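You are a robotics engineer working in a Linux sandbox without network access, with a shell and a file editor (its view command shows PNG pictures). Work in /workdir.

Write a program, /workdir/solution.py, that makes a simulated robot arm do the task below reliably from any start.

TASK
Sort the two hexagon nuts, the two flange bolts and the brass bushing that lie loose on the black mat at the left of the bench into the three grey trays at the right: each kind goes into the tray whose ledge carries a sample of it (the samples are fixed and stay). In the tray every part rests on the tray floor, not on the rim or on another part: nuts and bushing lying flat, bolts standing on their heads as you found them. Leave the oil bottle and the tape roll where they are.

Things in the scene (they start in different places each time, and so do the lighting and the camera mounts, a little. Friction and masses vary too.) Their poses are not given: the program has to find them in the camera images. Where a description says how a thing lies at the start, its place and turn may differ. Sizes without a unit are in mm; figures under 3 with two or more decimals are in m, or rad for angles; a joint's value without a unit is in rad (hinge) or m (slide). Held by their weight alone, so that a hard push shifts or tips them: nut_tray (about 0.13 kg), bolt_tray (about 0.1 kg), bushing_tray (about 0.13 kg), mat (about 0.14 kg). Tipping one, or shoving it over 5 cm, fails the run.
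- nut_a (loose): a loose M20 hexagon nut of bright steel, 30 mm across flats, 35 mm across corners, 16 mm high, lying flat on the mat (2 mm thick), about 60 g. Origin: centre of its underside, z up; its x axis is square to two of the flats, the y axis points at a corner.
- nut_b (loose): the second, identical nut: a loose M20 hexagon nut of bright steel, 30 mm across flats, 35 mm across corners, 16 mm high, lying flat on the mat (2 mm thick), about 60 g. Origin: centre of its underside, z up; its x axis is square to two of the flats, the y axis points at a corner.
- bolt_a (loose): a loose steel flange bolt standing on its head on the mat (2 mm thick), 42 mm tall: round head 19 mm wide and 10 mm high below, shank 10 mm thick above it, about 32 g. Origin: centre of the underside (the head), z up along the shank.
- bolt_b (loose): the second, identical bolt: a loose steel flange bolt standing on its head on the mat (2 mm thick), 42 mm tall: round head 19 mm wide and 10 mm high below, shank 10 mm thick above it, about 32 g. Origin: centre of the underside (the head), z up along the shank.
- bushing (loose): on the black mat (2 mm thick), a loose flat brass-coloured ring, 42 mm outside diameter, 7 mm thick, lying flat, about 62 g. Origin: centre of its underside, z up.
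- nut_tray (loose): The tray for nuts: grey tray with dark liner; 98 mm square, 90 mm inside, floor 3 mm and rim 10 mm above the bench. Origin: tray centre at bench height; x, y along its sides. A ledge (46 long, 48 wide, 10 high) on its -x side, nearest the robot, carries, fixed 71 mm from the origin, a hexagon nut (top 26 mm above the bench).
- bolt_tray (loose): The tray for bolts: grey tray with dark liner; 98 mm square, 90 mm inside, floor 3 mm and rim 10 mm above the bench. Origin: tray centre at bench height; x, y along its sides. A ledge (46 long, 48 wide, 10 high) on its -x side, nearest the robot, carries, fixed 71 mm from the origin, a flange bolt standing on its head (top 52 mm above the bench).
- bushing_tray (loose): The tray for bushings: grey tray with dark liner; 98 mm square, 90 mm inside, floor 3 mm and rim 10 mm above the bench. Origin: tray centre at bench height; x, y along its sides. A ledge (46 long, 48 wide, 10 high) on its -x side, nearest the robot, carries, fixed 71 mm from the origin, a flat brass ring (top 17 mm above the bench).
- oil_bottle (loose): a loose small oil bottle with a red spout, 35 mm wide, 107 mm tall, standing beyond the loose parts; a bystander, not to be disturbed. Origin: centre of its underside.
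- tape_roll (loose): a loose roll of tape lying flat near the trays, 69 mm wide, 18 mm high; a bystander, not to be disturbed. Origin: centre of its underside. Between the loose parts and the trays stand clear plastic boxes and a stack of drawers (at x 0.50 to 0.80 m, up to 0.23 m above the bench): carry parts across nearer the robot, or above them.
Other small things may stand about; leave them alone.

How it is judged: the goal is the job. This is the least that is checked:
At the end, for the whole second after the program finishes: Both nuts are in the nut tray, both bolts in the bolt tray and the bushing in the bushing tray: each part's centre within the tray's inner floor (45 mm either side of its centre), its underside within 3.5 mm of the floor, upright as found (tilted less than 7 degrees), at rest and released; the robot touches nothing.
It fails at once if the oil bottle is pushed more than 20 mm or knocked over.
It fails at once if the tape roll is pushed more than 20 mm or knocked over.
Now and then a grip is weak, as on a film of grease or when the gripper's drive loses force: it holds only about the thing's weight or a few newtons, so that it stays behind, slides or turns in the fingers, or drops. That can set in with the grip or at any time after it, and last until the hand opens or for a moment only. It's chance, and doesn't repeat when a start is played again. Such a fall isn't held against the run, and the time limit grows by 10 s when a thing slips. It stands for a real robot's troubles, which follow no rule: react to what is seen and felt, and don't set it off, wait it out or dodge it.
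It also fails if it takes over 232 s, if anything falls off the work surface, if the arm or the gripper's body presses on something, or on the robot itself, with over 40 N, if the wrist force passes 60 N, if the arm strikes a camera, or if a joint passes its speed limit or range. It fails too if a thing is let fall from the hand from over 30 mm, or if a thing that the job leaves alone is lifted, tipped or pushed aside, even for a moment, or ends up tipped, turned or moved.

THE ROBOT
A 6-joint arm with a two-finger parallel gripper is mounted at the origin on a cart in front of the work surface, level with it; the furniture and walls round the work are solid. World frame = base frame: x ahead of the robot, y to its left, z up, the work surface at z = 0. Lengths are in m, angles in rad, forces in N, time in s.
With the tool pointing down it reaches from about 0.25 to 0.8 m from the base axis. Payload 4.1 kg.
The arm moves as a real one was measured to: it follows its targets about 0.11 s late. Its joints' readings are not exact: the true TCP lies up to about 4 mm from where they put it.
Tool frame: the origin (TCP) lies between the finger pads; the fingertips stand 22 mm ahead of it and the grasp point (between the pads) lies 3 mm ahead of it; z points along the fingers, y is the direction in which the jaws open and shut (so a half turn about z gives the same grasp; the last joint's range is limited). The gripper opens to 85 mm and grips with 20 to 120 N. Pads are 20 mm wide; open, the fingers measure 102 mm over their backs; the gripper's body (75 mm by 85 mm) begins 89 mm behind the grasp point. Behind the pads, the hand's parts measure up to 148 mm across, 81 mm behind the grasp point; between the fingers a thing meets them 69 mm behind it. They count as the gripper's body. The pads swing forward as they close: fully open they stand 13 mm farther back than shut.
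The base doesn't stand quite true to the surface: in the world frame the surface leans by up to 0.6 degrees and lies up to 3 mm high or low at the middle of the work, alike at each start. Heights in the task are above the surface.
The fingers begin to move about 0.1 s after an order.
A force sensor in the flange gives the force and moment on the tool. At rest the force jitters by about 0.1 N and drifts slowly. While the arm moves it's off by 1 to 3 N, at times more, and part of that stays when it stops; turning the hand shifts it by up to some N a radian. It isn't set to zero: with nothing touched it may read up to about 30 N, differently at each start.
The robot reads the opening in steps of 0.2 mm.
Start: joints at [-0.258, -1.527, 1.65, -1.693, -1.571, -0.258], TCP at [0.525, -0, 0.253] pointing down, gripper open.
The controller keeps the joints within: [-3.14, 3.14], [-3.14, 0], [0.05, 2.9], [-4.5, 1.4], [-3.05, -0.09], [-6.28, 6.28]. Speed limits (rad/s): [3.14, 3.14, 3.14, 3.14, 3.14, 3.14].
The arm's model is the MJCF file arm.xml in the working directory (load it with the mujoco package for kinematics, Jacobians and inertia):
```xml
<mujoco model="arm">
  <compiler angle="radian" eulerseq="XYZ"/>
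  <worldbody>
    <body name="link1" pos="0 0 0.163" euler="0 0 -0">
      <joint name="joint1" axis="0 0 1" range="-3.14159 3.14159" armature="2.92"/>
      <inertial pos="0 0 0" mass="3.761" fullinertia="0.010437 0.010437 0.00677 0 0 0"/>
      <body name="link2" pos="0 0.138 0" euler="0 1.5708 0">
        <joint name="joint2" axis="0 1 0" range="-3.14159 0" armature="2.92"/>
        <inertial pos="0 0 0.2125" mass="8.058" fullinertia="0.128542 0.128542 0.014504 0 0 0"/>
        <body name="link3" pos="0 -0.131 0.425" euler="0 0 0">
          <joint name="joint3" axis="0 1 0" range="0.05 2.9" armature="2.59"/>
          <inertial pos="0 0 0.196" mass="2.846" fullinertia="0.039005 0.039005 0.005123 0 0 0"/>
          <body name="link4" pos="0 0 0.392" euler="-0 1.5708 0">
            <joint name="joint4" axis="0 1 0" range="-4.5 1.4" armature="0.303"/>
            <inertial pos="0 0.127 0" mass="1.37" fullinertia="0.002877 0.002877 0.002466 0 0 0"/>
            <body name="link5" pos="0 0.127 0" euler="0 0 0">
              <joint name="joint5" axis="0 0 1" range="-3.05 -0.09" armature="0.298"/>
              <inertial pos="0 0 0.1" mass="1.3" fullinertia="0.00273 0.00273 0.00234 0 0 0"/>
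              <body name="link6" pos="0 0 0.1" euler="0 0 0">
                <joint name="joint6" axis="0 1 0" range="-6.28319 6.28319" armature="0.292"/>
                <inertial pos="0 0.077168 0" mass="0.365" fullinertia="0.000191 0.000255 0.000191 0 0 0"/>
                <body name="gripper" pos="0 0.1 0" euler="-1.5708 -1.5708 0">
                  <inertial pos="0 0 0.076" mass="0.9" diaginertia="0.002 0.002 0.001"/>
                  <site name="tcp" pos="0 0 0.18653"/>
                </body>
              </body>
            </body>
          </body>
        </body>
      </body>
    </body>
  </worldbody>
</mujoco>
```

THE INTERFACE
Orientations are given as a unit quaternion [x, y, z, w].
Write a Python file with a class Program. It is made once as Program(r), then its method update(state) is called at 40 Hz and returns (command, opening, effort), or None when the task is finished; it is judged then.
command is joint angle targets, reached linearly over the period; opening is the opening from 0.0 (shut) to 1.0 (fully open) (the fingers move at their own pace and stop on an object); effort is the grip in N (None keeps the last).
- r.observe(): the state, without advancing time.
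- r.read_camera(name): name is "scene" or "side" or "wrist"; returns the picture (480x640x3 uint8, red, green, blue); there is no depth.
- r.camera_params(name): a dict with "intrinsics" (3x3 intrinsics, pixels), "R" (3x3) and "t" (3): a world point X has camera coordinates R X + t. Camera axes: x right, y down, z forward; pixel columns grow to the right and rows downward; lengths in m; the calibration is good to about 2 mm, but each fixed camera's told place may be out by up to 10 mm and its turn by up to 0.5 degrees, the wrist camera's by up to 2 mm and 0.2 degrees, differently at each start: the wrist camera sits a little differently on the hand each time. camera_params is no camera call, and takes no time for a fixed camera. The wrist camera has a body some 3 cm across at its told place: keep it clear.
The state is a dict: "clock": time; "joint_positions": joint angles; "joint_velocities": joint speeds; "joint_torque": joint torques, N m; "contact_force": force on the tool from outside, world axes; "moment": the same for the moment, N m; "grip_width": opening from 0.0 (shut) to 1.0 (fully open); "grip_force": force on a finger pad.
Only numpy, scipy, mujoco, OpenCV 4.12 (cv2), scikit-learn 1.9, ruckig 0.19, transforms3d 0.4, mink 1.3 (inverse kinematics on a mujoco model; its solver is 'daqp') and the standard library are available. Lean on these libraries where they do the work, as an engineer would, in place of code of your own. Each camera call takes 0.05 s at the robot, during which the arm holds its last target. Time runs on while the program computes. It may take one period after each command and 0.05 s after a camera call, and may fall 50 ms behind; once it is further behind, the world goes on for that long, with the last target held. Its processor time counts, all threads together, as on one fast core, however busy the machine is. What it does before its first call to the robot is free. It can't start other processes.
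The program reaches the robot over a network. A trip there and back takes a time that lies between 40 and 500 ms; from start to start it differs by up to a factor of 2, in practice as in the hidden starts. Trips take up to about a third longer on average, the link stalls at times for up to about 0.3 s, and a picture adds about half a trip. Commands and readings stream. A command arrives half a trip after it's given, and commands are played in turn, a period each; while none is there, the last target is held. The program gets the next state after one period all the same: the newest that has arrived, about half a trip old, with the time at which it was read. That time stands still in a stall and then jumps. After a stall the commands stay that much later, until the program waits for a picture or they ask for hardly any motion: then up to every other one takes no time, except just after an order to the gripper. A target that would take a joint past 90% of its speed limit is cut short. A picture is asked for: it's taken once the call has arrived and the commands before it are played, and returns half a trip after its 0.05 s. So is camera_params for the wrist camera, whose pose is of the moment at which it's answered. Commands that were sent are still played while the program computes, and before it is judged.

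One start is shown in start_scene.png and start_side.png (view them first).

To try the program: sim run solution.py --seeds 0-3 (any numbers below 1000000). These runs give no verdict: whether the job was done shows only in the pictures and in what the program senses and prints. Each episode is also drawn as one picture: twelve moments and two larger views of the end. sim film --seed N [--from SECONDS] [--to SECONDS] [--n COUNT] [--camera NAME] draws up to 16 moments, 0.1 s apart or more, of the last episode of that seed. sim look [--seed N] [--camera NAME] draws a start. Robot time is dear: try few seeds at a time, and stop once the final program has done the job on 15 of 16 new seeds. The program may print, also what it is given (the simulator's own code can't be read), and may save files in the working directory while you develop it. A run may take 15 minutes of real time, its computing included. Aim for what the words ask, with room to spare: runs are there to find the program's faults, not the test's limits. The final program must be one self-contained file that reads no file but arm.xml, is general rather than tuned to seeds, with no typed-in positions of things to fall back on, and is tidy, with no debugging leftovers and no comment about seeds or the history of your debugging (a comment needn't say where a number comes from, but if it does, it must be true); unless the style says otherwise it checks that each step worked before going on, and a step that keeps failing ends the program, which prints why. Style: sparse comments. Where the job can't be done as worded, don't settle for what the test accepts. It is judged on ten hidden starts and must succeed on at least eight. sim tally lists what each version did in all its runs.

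```bash
cd /workdir; ls -la; sim --help; sim run --help; nproc
```

View /workdir/start_scene.png

View /workdir/start_side.png

```text
total 932
drwxr-xr-x  3 agent agent   4096 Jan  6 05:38 .
drwxr-xr-x 23 root  root    4096 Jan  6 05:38 ..
-rw-r--r--  1 agent agent   1909 Jan  1  1970 arm.xml
drwxr-xr-x  2 agent agent   4096 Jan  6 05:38 pics
-rw-r--r--  1 agent agent 440685 Jan  1  1970 start_scene.png
-rw-r--r--  1 agent agent 493768 Jan  1  1970 start_side.png
usage: sim [-h] {run,look,film,tally} ...

positional arguments:
  {run,look,film,tally}

options:
  -h, --help            show this help message and exit
usage: sim run [-h] [--seeds SEEDS] [--film] program

positional arguments:
  program

options:
  -h, --help     show this help message and exit
  --seeds SEEDS
  --film
4
```

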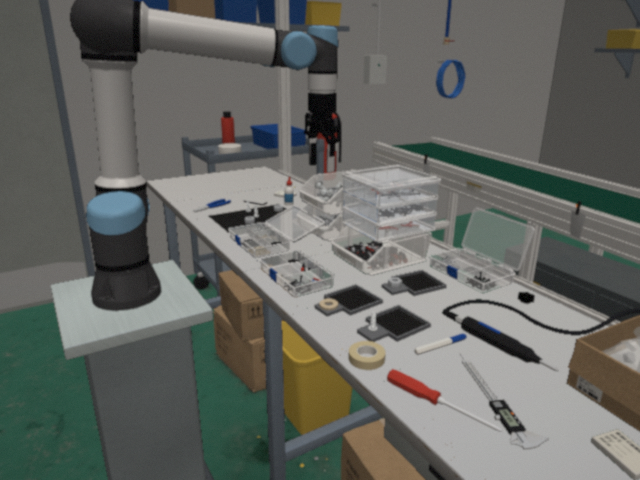

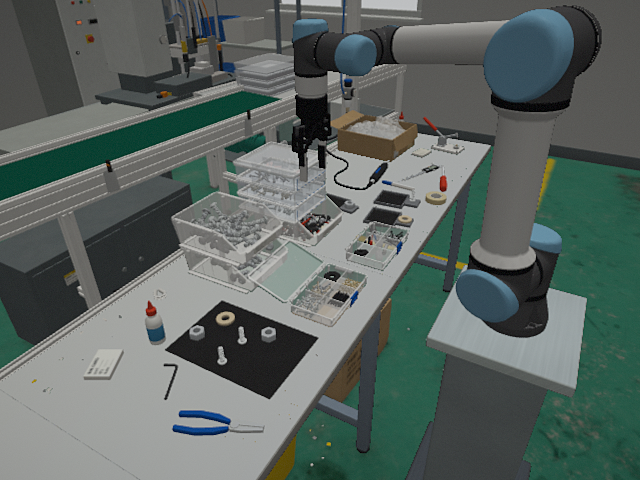

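```bash
cd /workdir; ls -la . pics; sim look --help; sim film --help; sim tally
cat > p0.py <<'E'
import numpy as np, cv2
np.set_printoptions(precision=4,suppress=True)
class Program:
    def __init__(s,r):
        s.r=r
        print(r.observe())
        for n in ("scene","side","wrist"):
            p=r.camera_params(n); print(n,p, -np.array(p['R']).T@np.array(p['t']))
            cv2.imwrite(f"p0_{n}.png",r.read_camera(n)[...,::-1]); print(r.observe()['clock'])
    def update(s,st): return None
E
time sim run p0.py --seeds 0; ls . pics
```

```text
.:
total 932
drwxr-xr-x  3 agent agent   4096 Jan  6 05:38 .
drwxr-xr-x 23 root  root    4096 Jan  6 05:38 ..
-rw-r--r--  1 agent agent   1909 Jan  1  1970 arm.xml
drwxr-xr-x  2 agent agent   4096 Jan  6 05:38 pics
-rw-r--r--  1 agent agent 440685 Jan  1  1970 start_scene.png
-rw-r--r--  1 agent agent 493768 Jan  1  1970 start_side.png

pics:
total 8
drwxr-xr-x 2 agent agent 4096 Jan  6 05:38 .
drwxr-xr-x 3 agent agent 4096 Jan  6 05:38 ..
usage: sim look [-h] [--seed SEED] [--camera CAMERA]

options:
  -h, --help       show this help message and exit
  --seed SEED
  --camera CAMERA
usage: sim film [-h] [--seed SEED] [--from START] [--to STOP] [--n N]
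                [--camera CAMERA]

options:
  -h, --help       show this help message and exit
  --seed SEED
  --from START
  --to STOP
  --n N
  --camera CAMERA
no runs yet
seed 0: ran (3.12 s)
  peaks (forces smoothed over 0.04 s; joint_speed as a share of its limit): {'wrist_N': 0.03, 'joint_speed': 0.0}
  printed:
    {'clock': 0.0, 'joint_positions': array([-0.2581, -1.5271,  1.6496, -1.6932, -1.5708, -0.2581]), 'joint_velocities': array([ 0.0004, -0.0006, -0.0018,  0.0003, -0.0014, -0.    ]), 'joint_torque': array([  0.1389, -24.8596, -22.9644,  -2.5185,   0.004 ,   0.0014]), 'contact_force': array([  5.6433,  10.8236, -18.128 ]), 'moment': array([ 0.2031, -0.1445, -0.0225]), 'grip_force': 0.0, 'grip_width': 1.0}
    scene {'intrinsics': array([[494.4516,   0.    , 326.1962],
           [  0.    , 494.4516, 235.1522],
           [  0.    ,   0.    ,   1.    ]]), 'R': array([[ 0.8557, -0.5165, -0.0312],
           [-0.2135, -0.2975, -0.9306],
           [ 0.4713,  0.803 , -0.3648]]), 't': array([-0.4483,  0.1406,  1.1763])} [-0.1407 -1.1342  0.546 ]
    0.3417
    side {'intrinsics': array([[470.9365,   0.    , 321.2077],
           [  0.    , 470.9365, 242.7848],
           [  0.    ,   0.    ,   1.    ]]), 'R': array([[-0.8714, -0.4905, -0.0079],
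           [-0.2474,  0.4534, -0.8563],
           [ 0.4235, -0.7442, -0.5164]]), 't': array([0.4306, 0.1667, 1.1124])} [-0.0546  0.9635  0.7207]
    0.8583
    wrist {'intrinsics': array([[465.7681,   0.    , 320.1608],
           [  0.    , 465.7681, 235.6052],
           [  0.    ,   0.    ,   1.    ]]), 'R': array([[ 0.    , -1.    , -0.0002],
           [-0.9694, -0.0001,  0.2455],
           [-0.2455,  0.0002, -0.9694]]), 't': array([0.0083, 0.4771, 0.5529])} [0.5982 0.0083 0.4189]
    1.675
1 run
.:
arm.xml
p0.py
p0_scene.png
p0_side.png
p0_wrist.png
pics
start_scene.png
start_side.png

pics:

real	0m11.825s
user	0m0.027s
sys	0m0.008s
```

View /workdir/p0_wrist.png

```bash
cd /workdir; for s in 1 2 3 4 5 6; do sim look --seed $s --camera side; sim look --seed $s --camera scene; done; ls pics
```

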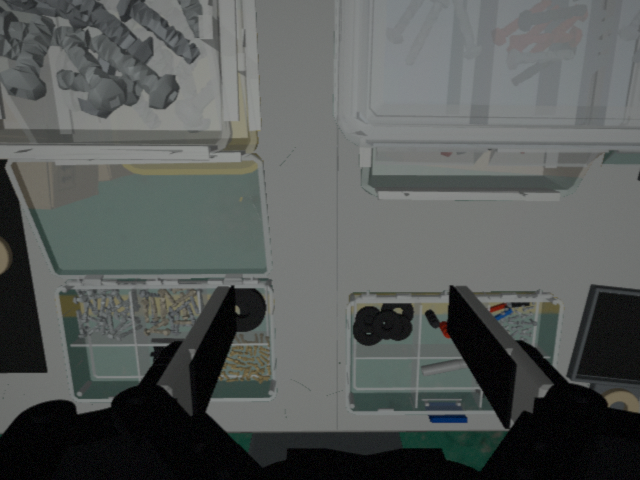

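```text
picture: /workdir/pics/look_1.png
picture: /workdir/pics/look_2.png
picture: /workdir/pics/look_3.png
picture: /workdir/pics/look_4.png
picture: /workdir/pics/look_5.png
picture: /workdir/pics/look_6.png
picture: /workdir/pics/look_7.png
picture: /workdir/pics/look_8.png
picture: /workdir/pics/look_9.png
picture: /workdir/pics/look_10.png
picture: /workdir/pics/look_11.png
picture: /workdir/pics/look_12.png
look_1.png
look_10.png
look_11.png
look_12.png
look_2.png
look_3.png
look_4.png
look_5.png
look_6.png
look_7.png
look_8.png
look_9.png
```

```bash
cd /workdir; python3 -c "
import cv2,numpy as np
a=[cv2.imread(f'pics/look_{i}.png') for i in range(1,13)]
print(a[0].shape)
s=[cv2.resize(x[230:440,100:400],None,fx=2,fy=2) for x in a[0::2]]
t=[cv2.resize(x[200:410,250:550],None,fx=2,fy=2) for x in a[1::2]]
cv2.imwrite('m.png',np.vstack([np.hstack(s[:3]),np.hstack(s[3:]),np.hstack(t[:3]),np.hstack(t[3:])]))"
```

View /workdir/m.png

```text
(480, 640, 3)
```

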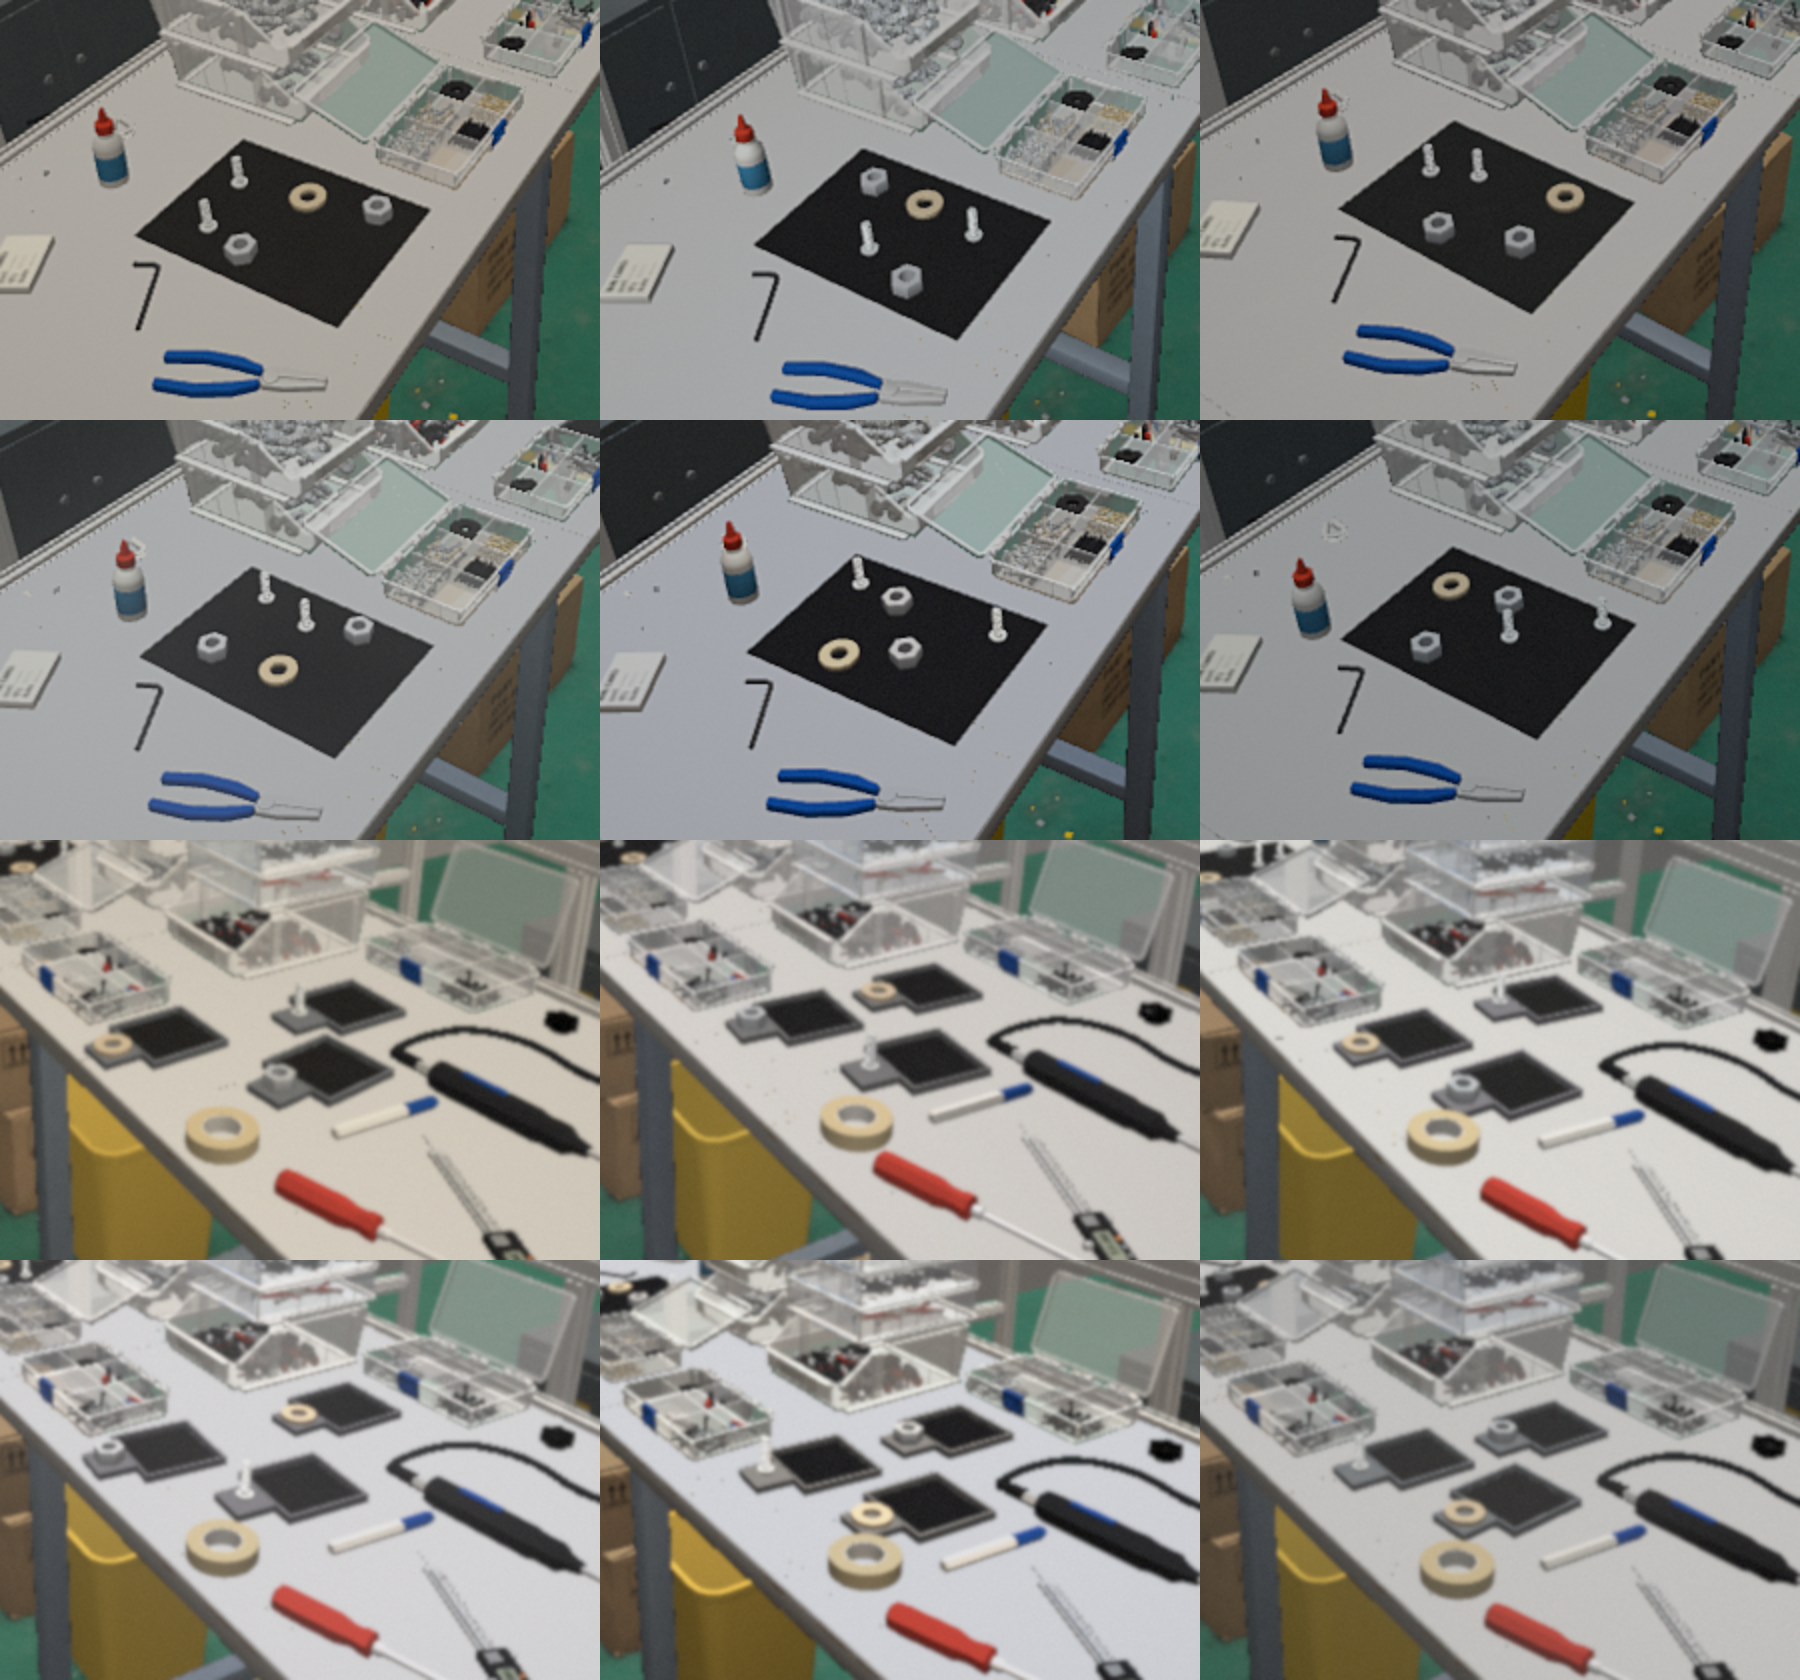

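```bash
cd /workdir; cat > o.py <<'E'
import cv2,numpy as np
C={'scene':(494.45,326.196,235.152,[[ 0.8557, -0.5165, -0.0312],[-0.2135, -0.2975, -0.9306],[ 0.4713,  0.803 , -0.3648]],[-0.4483,  0.1406,  1.1763]),
'side':(470.94,321.21,242.78,[[-0.8714, -0.4905, -0.0079],[-0.2474,  0.4534, -0.8563],[ 0.4235, -0.7442, -0.5164]],[0.4306, 0.1667, 1.1124])}
o=[]
for n,(f,cx,cy,R,t) in C.items():
    X,Y=np.meshgrid(np.arange(.95,.2,-.001),np.arange(.8,-.8,-.001),indexing='ij')
    P=np.stack([X,Y,0*X],-1)@np.array(R).T+t
    im=cv2.remap(cv2.imread(f'p0_{n}.png'),(f*P[...,0]/P[...,2]+cx).astype('f'),(f*P[...,1]/P[...,2]+cy).astype('f'),1)
    for x in np.arange(.3,.95,.1):
        for y in np.arange(-.7,.8,.1):
            p=(int((.8-y)*1000),int((.95-x)*1000)); cv2.circle(im,p,2,(0,0,255),-1); cv2.putText(im,f'{x:.1f},{y:.1f}',p,0,.35,(0,0,255))
    o.append(im)
cv2.imwrite('m.png',np.vstack(o))
E
python3 o.py
```

View /workdir/m.png

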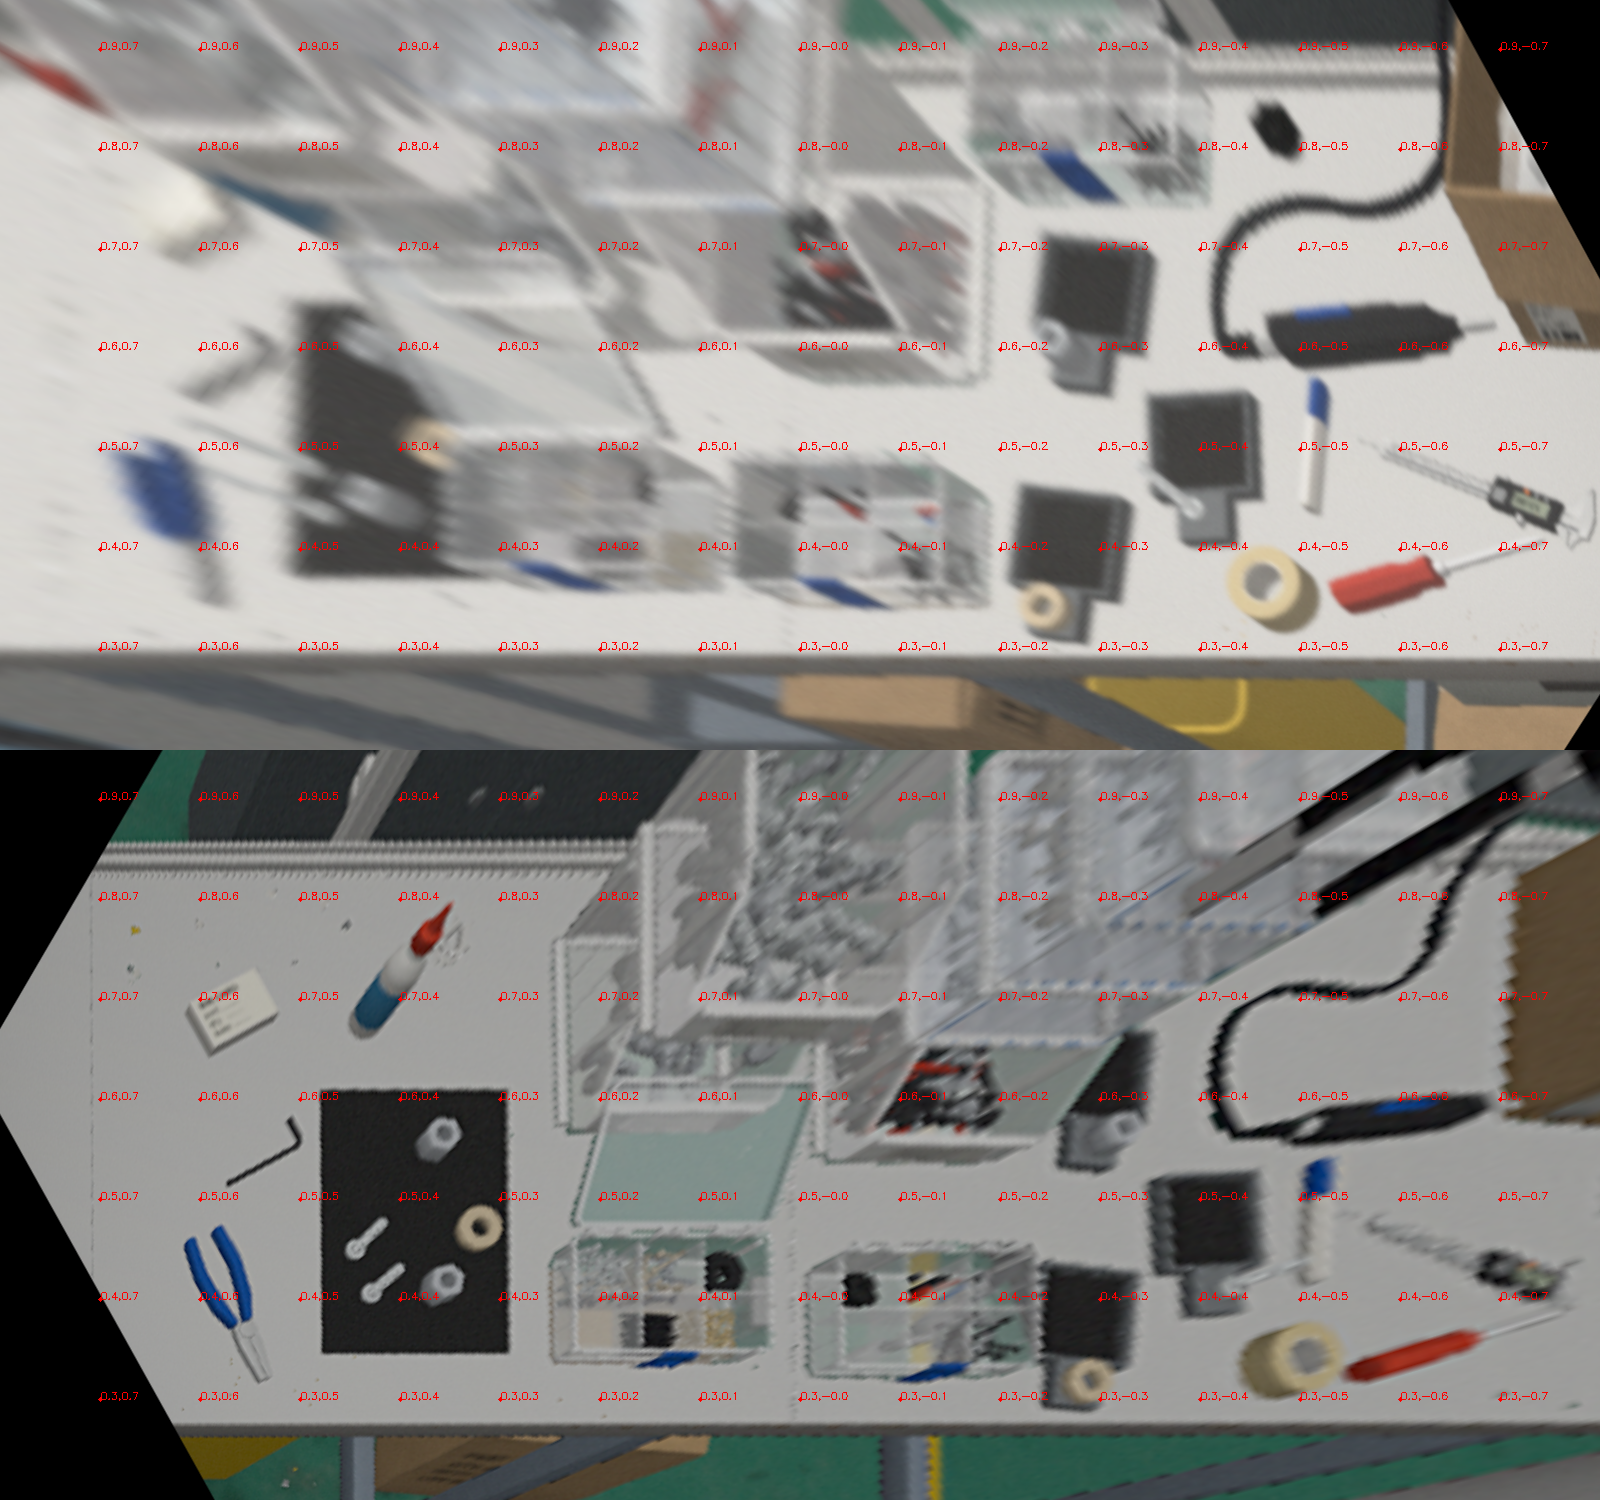

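```bash
cd /workdir; mkdir -p d; cat > base.py <<'E'
import cv2
import mink
import mujoco
import numpy as np
from ruckig import InputParameter, Ruckig, Trajectory
from scipy.spatial.transform import Rotation, Slerp
DT=0.025
class Arm:
    def __init__(self):
        self.model = mujoco.MjModel.from_xml_path("arm.xml")
        self.config = mink.Configuration(self.model)
        self.task = mink.FrameTask("tcp", "site", position_cost=1.0, orientation_cost=0.3)
    def fk(self, q):
        self.config.update(np.array(q))
        pose = self.config.get_transform_frame_to_world("tcp", "site")
        return pose.translation().copy(), pose.rotation().as_matrix()
    def ik(self, p, R, q):
        self.config.update(np.array(q))
        self.task.set_target(mink.SE3.from_rotation_and_translation(mink.SO3.from_matrix(R), np.array(p)))
        for _ in range(30):
            if np.linalg.norm(self.task.compute_error(self.config)) < 2e-5: break
            self.config.integrate_inplace(mink.solve_ik(self.config, [self.task], 1.0, "daqp", 1e-8), 1.0)
        return self.config.q.copy()
def profile(v,a):
    i=InputParameter(1); i.current_position=[0.];i.target_position=[1.]
    i.max_velocity=[v];i.max_acceleration=[a];i.max_jerk=[a*6]
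    t=Trajectory(1);Ruckig(1).calculate(i,t)
    return [t.at_time(min(x,t.duration))[0][0] for x in np.arange(DT,t.duration+DT,DT)]
E
cat base.py > p1.py; cat >> p1.py <<'E'
import pickle,time
np.set_printoptions(precision=4,suppress=True,linewidth=150)
class Program:
    def __init__(s,r):
        s.r=r; s.arm=Arm(); s.st=r.observe(); s.q=np.array(s.st['joint_positions']); s.p,s.R=s.arm.fk(s.q); s.o=1.; s.g=s.run(); s.D=[]; s.L=[]
        print(s.p,s.R)
    def update(s,st):
        s.st=st; s.L.append((dict(st),s.p.copy(),s.o))
        try: next(s.g)
        except StopIteration:
            pickle.dump((s.D,s.L),open('d/p1_%d.pkl'%abs(s.L[0][0]['contact_force'][0]*100),'wb')); return None
        return s.q,s.o,40
    def move(s,p,R,v=.4):
        p=np.array(p);p0=s.p; sl=Slerp([0,1],Rotation.from_matrix([s.R,R]))
        L=max(np.linalg.norm(p-p0),.3*Rotation.from_matrix(R@s.R.T).magnitude(),1e-4)
        for u in profile(v/L,1/L):
            u=min(max(u,0),1);s.p=p0+(p-p0)*u; s.R=sl(u).as_matrix(); s.q=s.arm.ik(s.p,s.R,s.q); yield
    def wait(s,t):
        for _ in range(int(t/DT)): yield
    def snap(s,n='wrist'):
        yield from s.wait(.4)
        im=s.r.read_camera(n); c=s.r.camera_params(n); st=s.r.observe(); p,R=s.arm.fk(st['joint_positions'])
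        s.D.append((n,im,c,p,R,st))
        if n=='wrist': print(round(st['clock'],2),p,(p-s.p)*1e3,R.T@(-c['R'].T@c['t']-p)*1e3,Rotation.from_matrix(R.T@c['R'].T).as_rotvec(),st['grip_width'])
    def run(s):
        R0=Rotation.from_matrix(np.round(s.R)).as_matrix()
        Z=lambda a:Rotation.from_euler('z',a).as_matrix()@R0
        yield from s.snap('scene'); yield from s.snap('side'); yield from s.snap()
        for p,a in [((.45,0,.27),0),((.48,-.32,.25),0),((.6,-.29,.12),0),((.46,-.40,.12),0),((.36,-.27,.12),0),((.36,-.1,.18),0),((.36,.14,.18),0),((.44,.385,.18),0),((.44,.385,.08),0),((.44,.385,.08),1.57),((.44,.385,.08),-1.57)]:
            yield from s.move(p,Z(a)); yield from s.snap()
        yield from s.move((.54,.44,.07),R0)
        for o in (.65,.35,0):
            s.o=o; yield from s.wait(.6); yield from s.snap()
        for o in (0,.65):
            s.o=o
            yield from s.move((.54,.44,.032),R0); yield from s.wait(.8)
            f0=s.st['contact_force'][2]
            while s.st['contact_force'][2]-f0<3 and s.p[2]>0:
                s.p=s.p-[0,0,.003*DT]; s.q=s.arm.ik(s.p,s.R,s.q); yield
            for i in range(30):
                if i%2==0: print(round(s.st['clock'],2),s.p[2],s.arm.fk(s.st['joint_positions'])[0],s.st['contact_force'][2]-f0,s.st['grip_width'])
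                yield
            yield from s.move((.54,.44,.032),R0)
E
time sim run p1.py --seeds 0; ls d pics
```

```text
seed 0: ran (52.04 s)
  peaks (forces smoothed over 0.04 s; joint_speed as a share of its limit): {'wrist_N': 20.39, 'joint_speed': 0.42}
  printed:
    [ 0.525  -0.      0.2531] [[ 1.      0.     -0.0001]
     [ 0.     -1.      0.    ]
     [-0.0001 -0.     -1.    ]]
    2.91 [ 0.525  -0.      0.2531] [-0.  0.  0.] [  73.211    -8.2902 -165.7473] [-0.1945 -0.1948  1.5619] 1.0
    4.89 [ 0.45 -0.    0.27] [ 0.0079 -0.0043 -0.0042] [  73.2107   -8.2933 -165.7498] [-0.1945 -0.1948  1.562 ] 1.0
    7.52 [ 0.48 -0.32  0.25] [ 0.0022  0.0141 -0.0018] [  73.2087   -8.2861 -165.7494] [-0.1945 -0.1948  1.562 ] 1.0
    9.84 [ 0.6  -0.29  0.12] [-0.0023 -0.007  -0.0029] [  73.2128   -8.296  -165.751 ] [-0.1945 -0.1948  1.562 ] 1.0
    12.14 [ 0.46 -0.4   0.12] [ 0.0124  0.0101 -0.002 ] [  73.2134   -8.2912 -165.7498] [-0.1945 -0.1948  1.562 ] 1.0
    14.28 [ 0.36 -0.27  0.12] [ 0.0023 -0.0078 -0.0003] [  73.2137   -8.2933 -165.7468] [-0.1945 -0.1948  1.562 ] 1.0
    16.48 [ 0.36 -0.1   0.18] [ 0.0042 -0.0024  0.0031] [  73.209    -8.2909 -165.7428] [-0.1945 -0.1948  1.562 ] 1.0
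    18.89 [0.36 0.14 0.18] [-0.0007 -0.0004  0.0018] [  73.2133   -8.2856 -165.7445] [-0.1945 -0.1948  1.562 ] 1.0
    21.42 [0.44  0.385 0.18 ] [-0.0007 -0.0001  0.005 ] [  73.2133   -8.2864 -165.7417] [-0.1945 -0.1948  1.562 ] 1.0
    23.43 [0.44  0.385 0.08 ] [ 0.0007 -0.0032  0.0085] [  73.2097   -8.2936 -165.7484] [-0.1945 -0.1948  1.562 ] 1.0
    26.45 [0.44  0.385 0.08 ] [-0.0041  0.0023 -0.008 ] [  73.2092   -8.2873 -165.7551] [-0.1945 -0.1948  1.562 ] 1.0
    30.73 [0.44  0.385 0.08 ] [ 0.0068 -0.0028  0.004 ] [  73.2083   -8.284  -165.7427] [-0.1945 -0.1948  1.562 ] 1.0
    34.25 [0.54 0.44 0.07] [ 0.0033 -0.0105 -0.0016] [  73.208    -8.2991 -165.7495] [-0.1945 -0.1948  1.562 ] 0.6495901639344261
    36.02 [0.54 0.44 0.07] [0.0012 0.0015 0.0038] [  73.211    -8.2889 -165.7437] [-0.1945 -0.1948  1.562 ] 0.35040983606557374
    37.79 [0.54 0.44 0.07] [ 0.0028 -0.0015  0.0038] [  73.2103   -8.2911 -165.7434] [-0.1945 -0.1948  1.562 ] 0.0
    42.48 0.022025000000000176 [0.54   0.44   0.0236] 3.2266726474097585 0.0
    42.53 0.022025000000000176 [0.54   0.44   0.0235] 5.077439521216586 0.0
    42.58 0.022025000000000176 [0.54   0.44   0.0235] 6.970501108471659 0.0
    42.67 0.022025000000000176 [0.54   0.4401 0.0235] 9.263277193438816 0.0
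    42.71 0.022025000000000176 [0.54   0.4401 0.0234] 10.491342320730688 0.0
    42.76 0.022025000000000176 [0.54   0.4401 0.0234] 11.796811480672957 0.0
    42.81 0.022025000000000176 [0.5401 0.4401 0.0234] 13.51069956163263 0.0
    42.84 0.022025000000000176 [0.5401 0.4401 0.0234] 14.852581066707963 0.0
    42.89 0.022025000000000176 [0.5401 0.4401 0.0233] 16.61983798423699 0.0
    42.98 0.022025000000000176 [0.5401 0.4401 0.0233] 18.08619256365657 0.0
    43.02 0.022025000000000176 [0.5401 0.4401 0.0233] 17.880898253302732 0.0
    43.08 0.022025000000000176 [0.5401 0.4401 0.0233] 18.000593517336185 0.0
    43.12 0.022025000000000176 [0.5401 0.4401 0.0233] 17.908084277231627 0.0
    43.17 0.022025000000000176 [0.5401 0.4401 0.0233] 17.93639066191861 0.0
    43.17 0.022025000000000176 [0.5401 0.4401 0.0233] 17.93639066191861 0.0
    49.23 0.01790000000000025 [0.54   0.44   0.0195] 3.4354263221630887 0.6495901639344261
    49.32 0.01790000000000025 [0.54   0.44   0.0194] 6.438552784860018 0.6495901639344261
    49.36 0.01790000000000025 [0.5401 0.44   0.0194] 7.715689024966917 0.6495901639344261
    49.41 0.01790000000000025 [0.5401 0.44   0.0194] 9.243281777668233 0.6495901639344261
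    49.46 0.01790000000000025 [0.5401 0.4401 0.0193] 10.589344932560152 0.6495901639344261
    49.52 0.01790000000000025 [0.5401 0.4401 0.0193] 13.127181350007623 0.6495901639344261
    49.58 0.01790000000000025 [0.5401 0.4401 0.0193] 14.313058240845603 0.6495901639344261
    49.62 0.01790000000000025 [0.5401 0.4401 0.0192] 15.943405453364596 0.6495901639344261
    49.67 0.01790000000000025 [0.5401 0.4401 0.0192] 17.640479476382914 0.6495901639344261
    49.73 0.01790000000000025 [0.5401 0.4401 0.0192] 18.44286478524842 0.6495901639344261
    49.77 0.01790000000000025 [0.5401 0.4401 0.0192] 18.45690399633062 0.6495901639344261
    49.83 0.01790000000000025 [0.5401 0.4401 0.0192] 18.87765635688519 0.6495901639344261
    49.88 0.01790000000000025 [0.5401 0.4401 0.0192] 18.510139810328358 0.6495901639344261
    49.92 0.01790000000000025 [0.5401 0.4401 0.0192] 18.821816515967438 0.6495901639344261
    49.98 0.01790000000000025 [0.5401 0.4401 0.0192] 18.531482277737837 0.6495901639344261
seed 0 drawn, picture: /workdir/pics/film_2_0.png
1 run
d:
p1_564.pkl

pics:
film_2_0.png
look_1.png
look_10.png
look_11.png
look_12.png
look_2.png
look_3.png
look_4.png
look_5.png
look_6.png
look_7.png
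look_8.png
look_9.png

real	1m34.879s
user	0m0.032s
sys	0m0.011s
```

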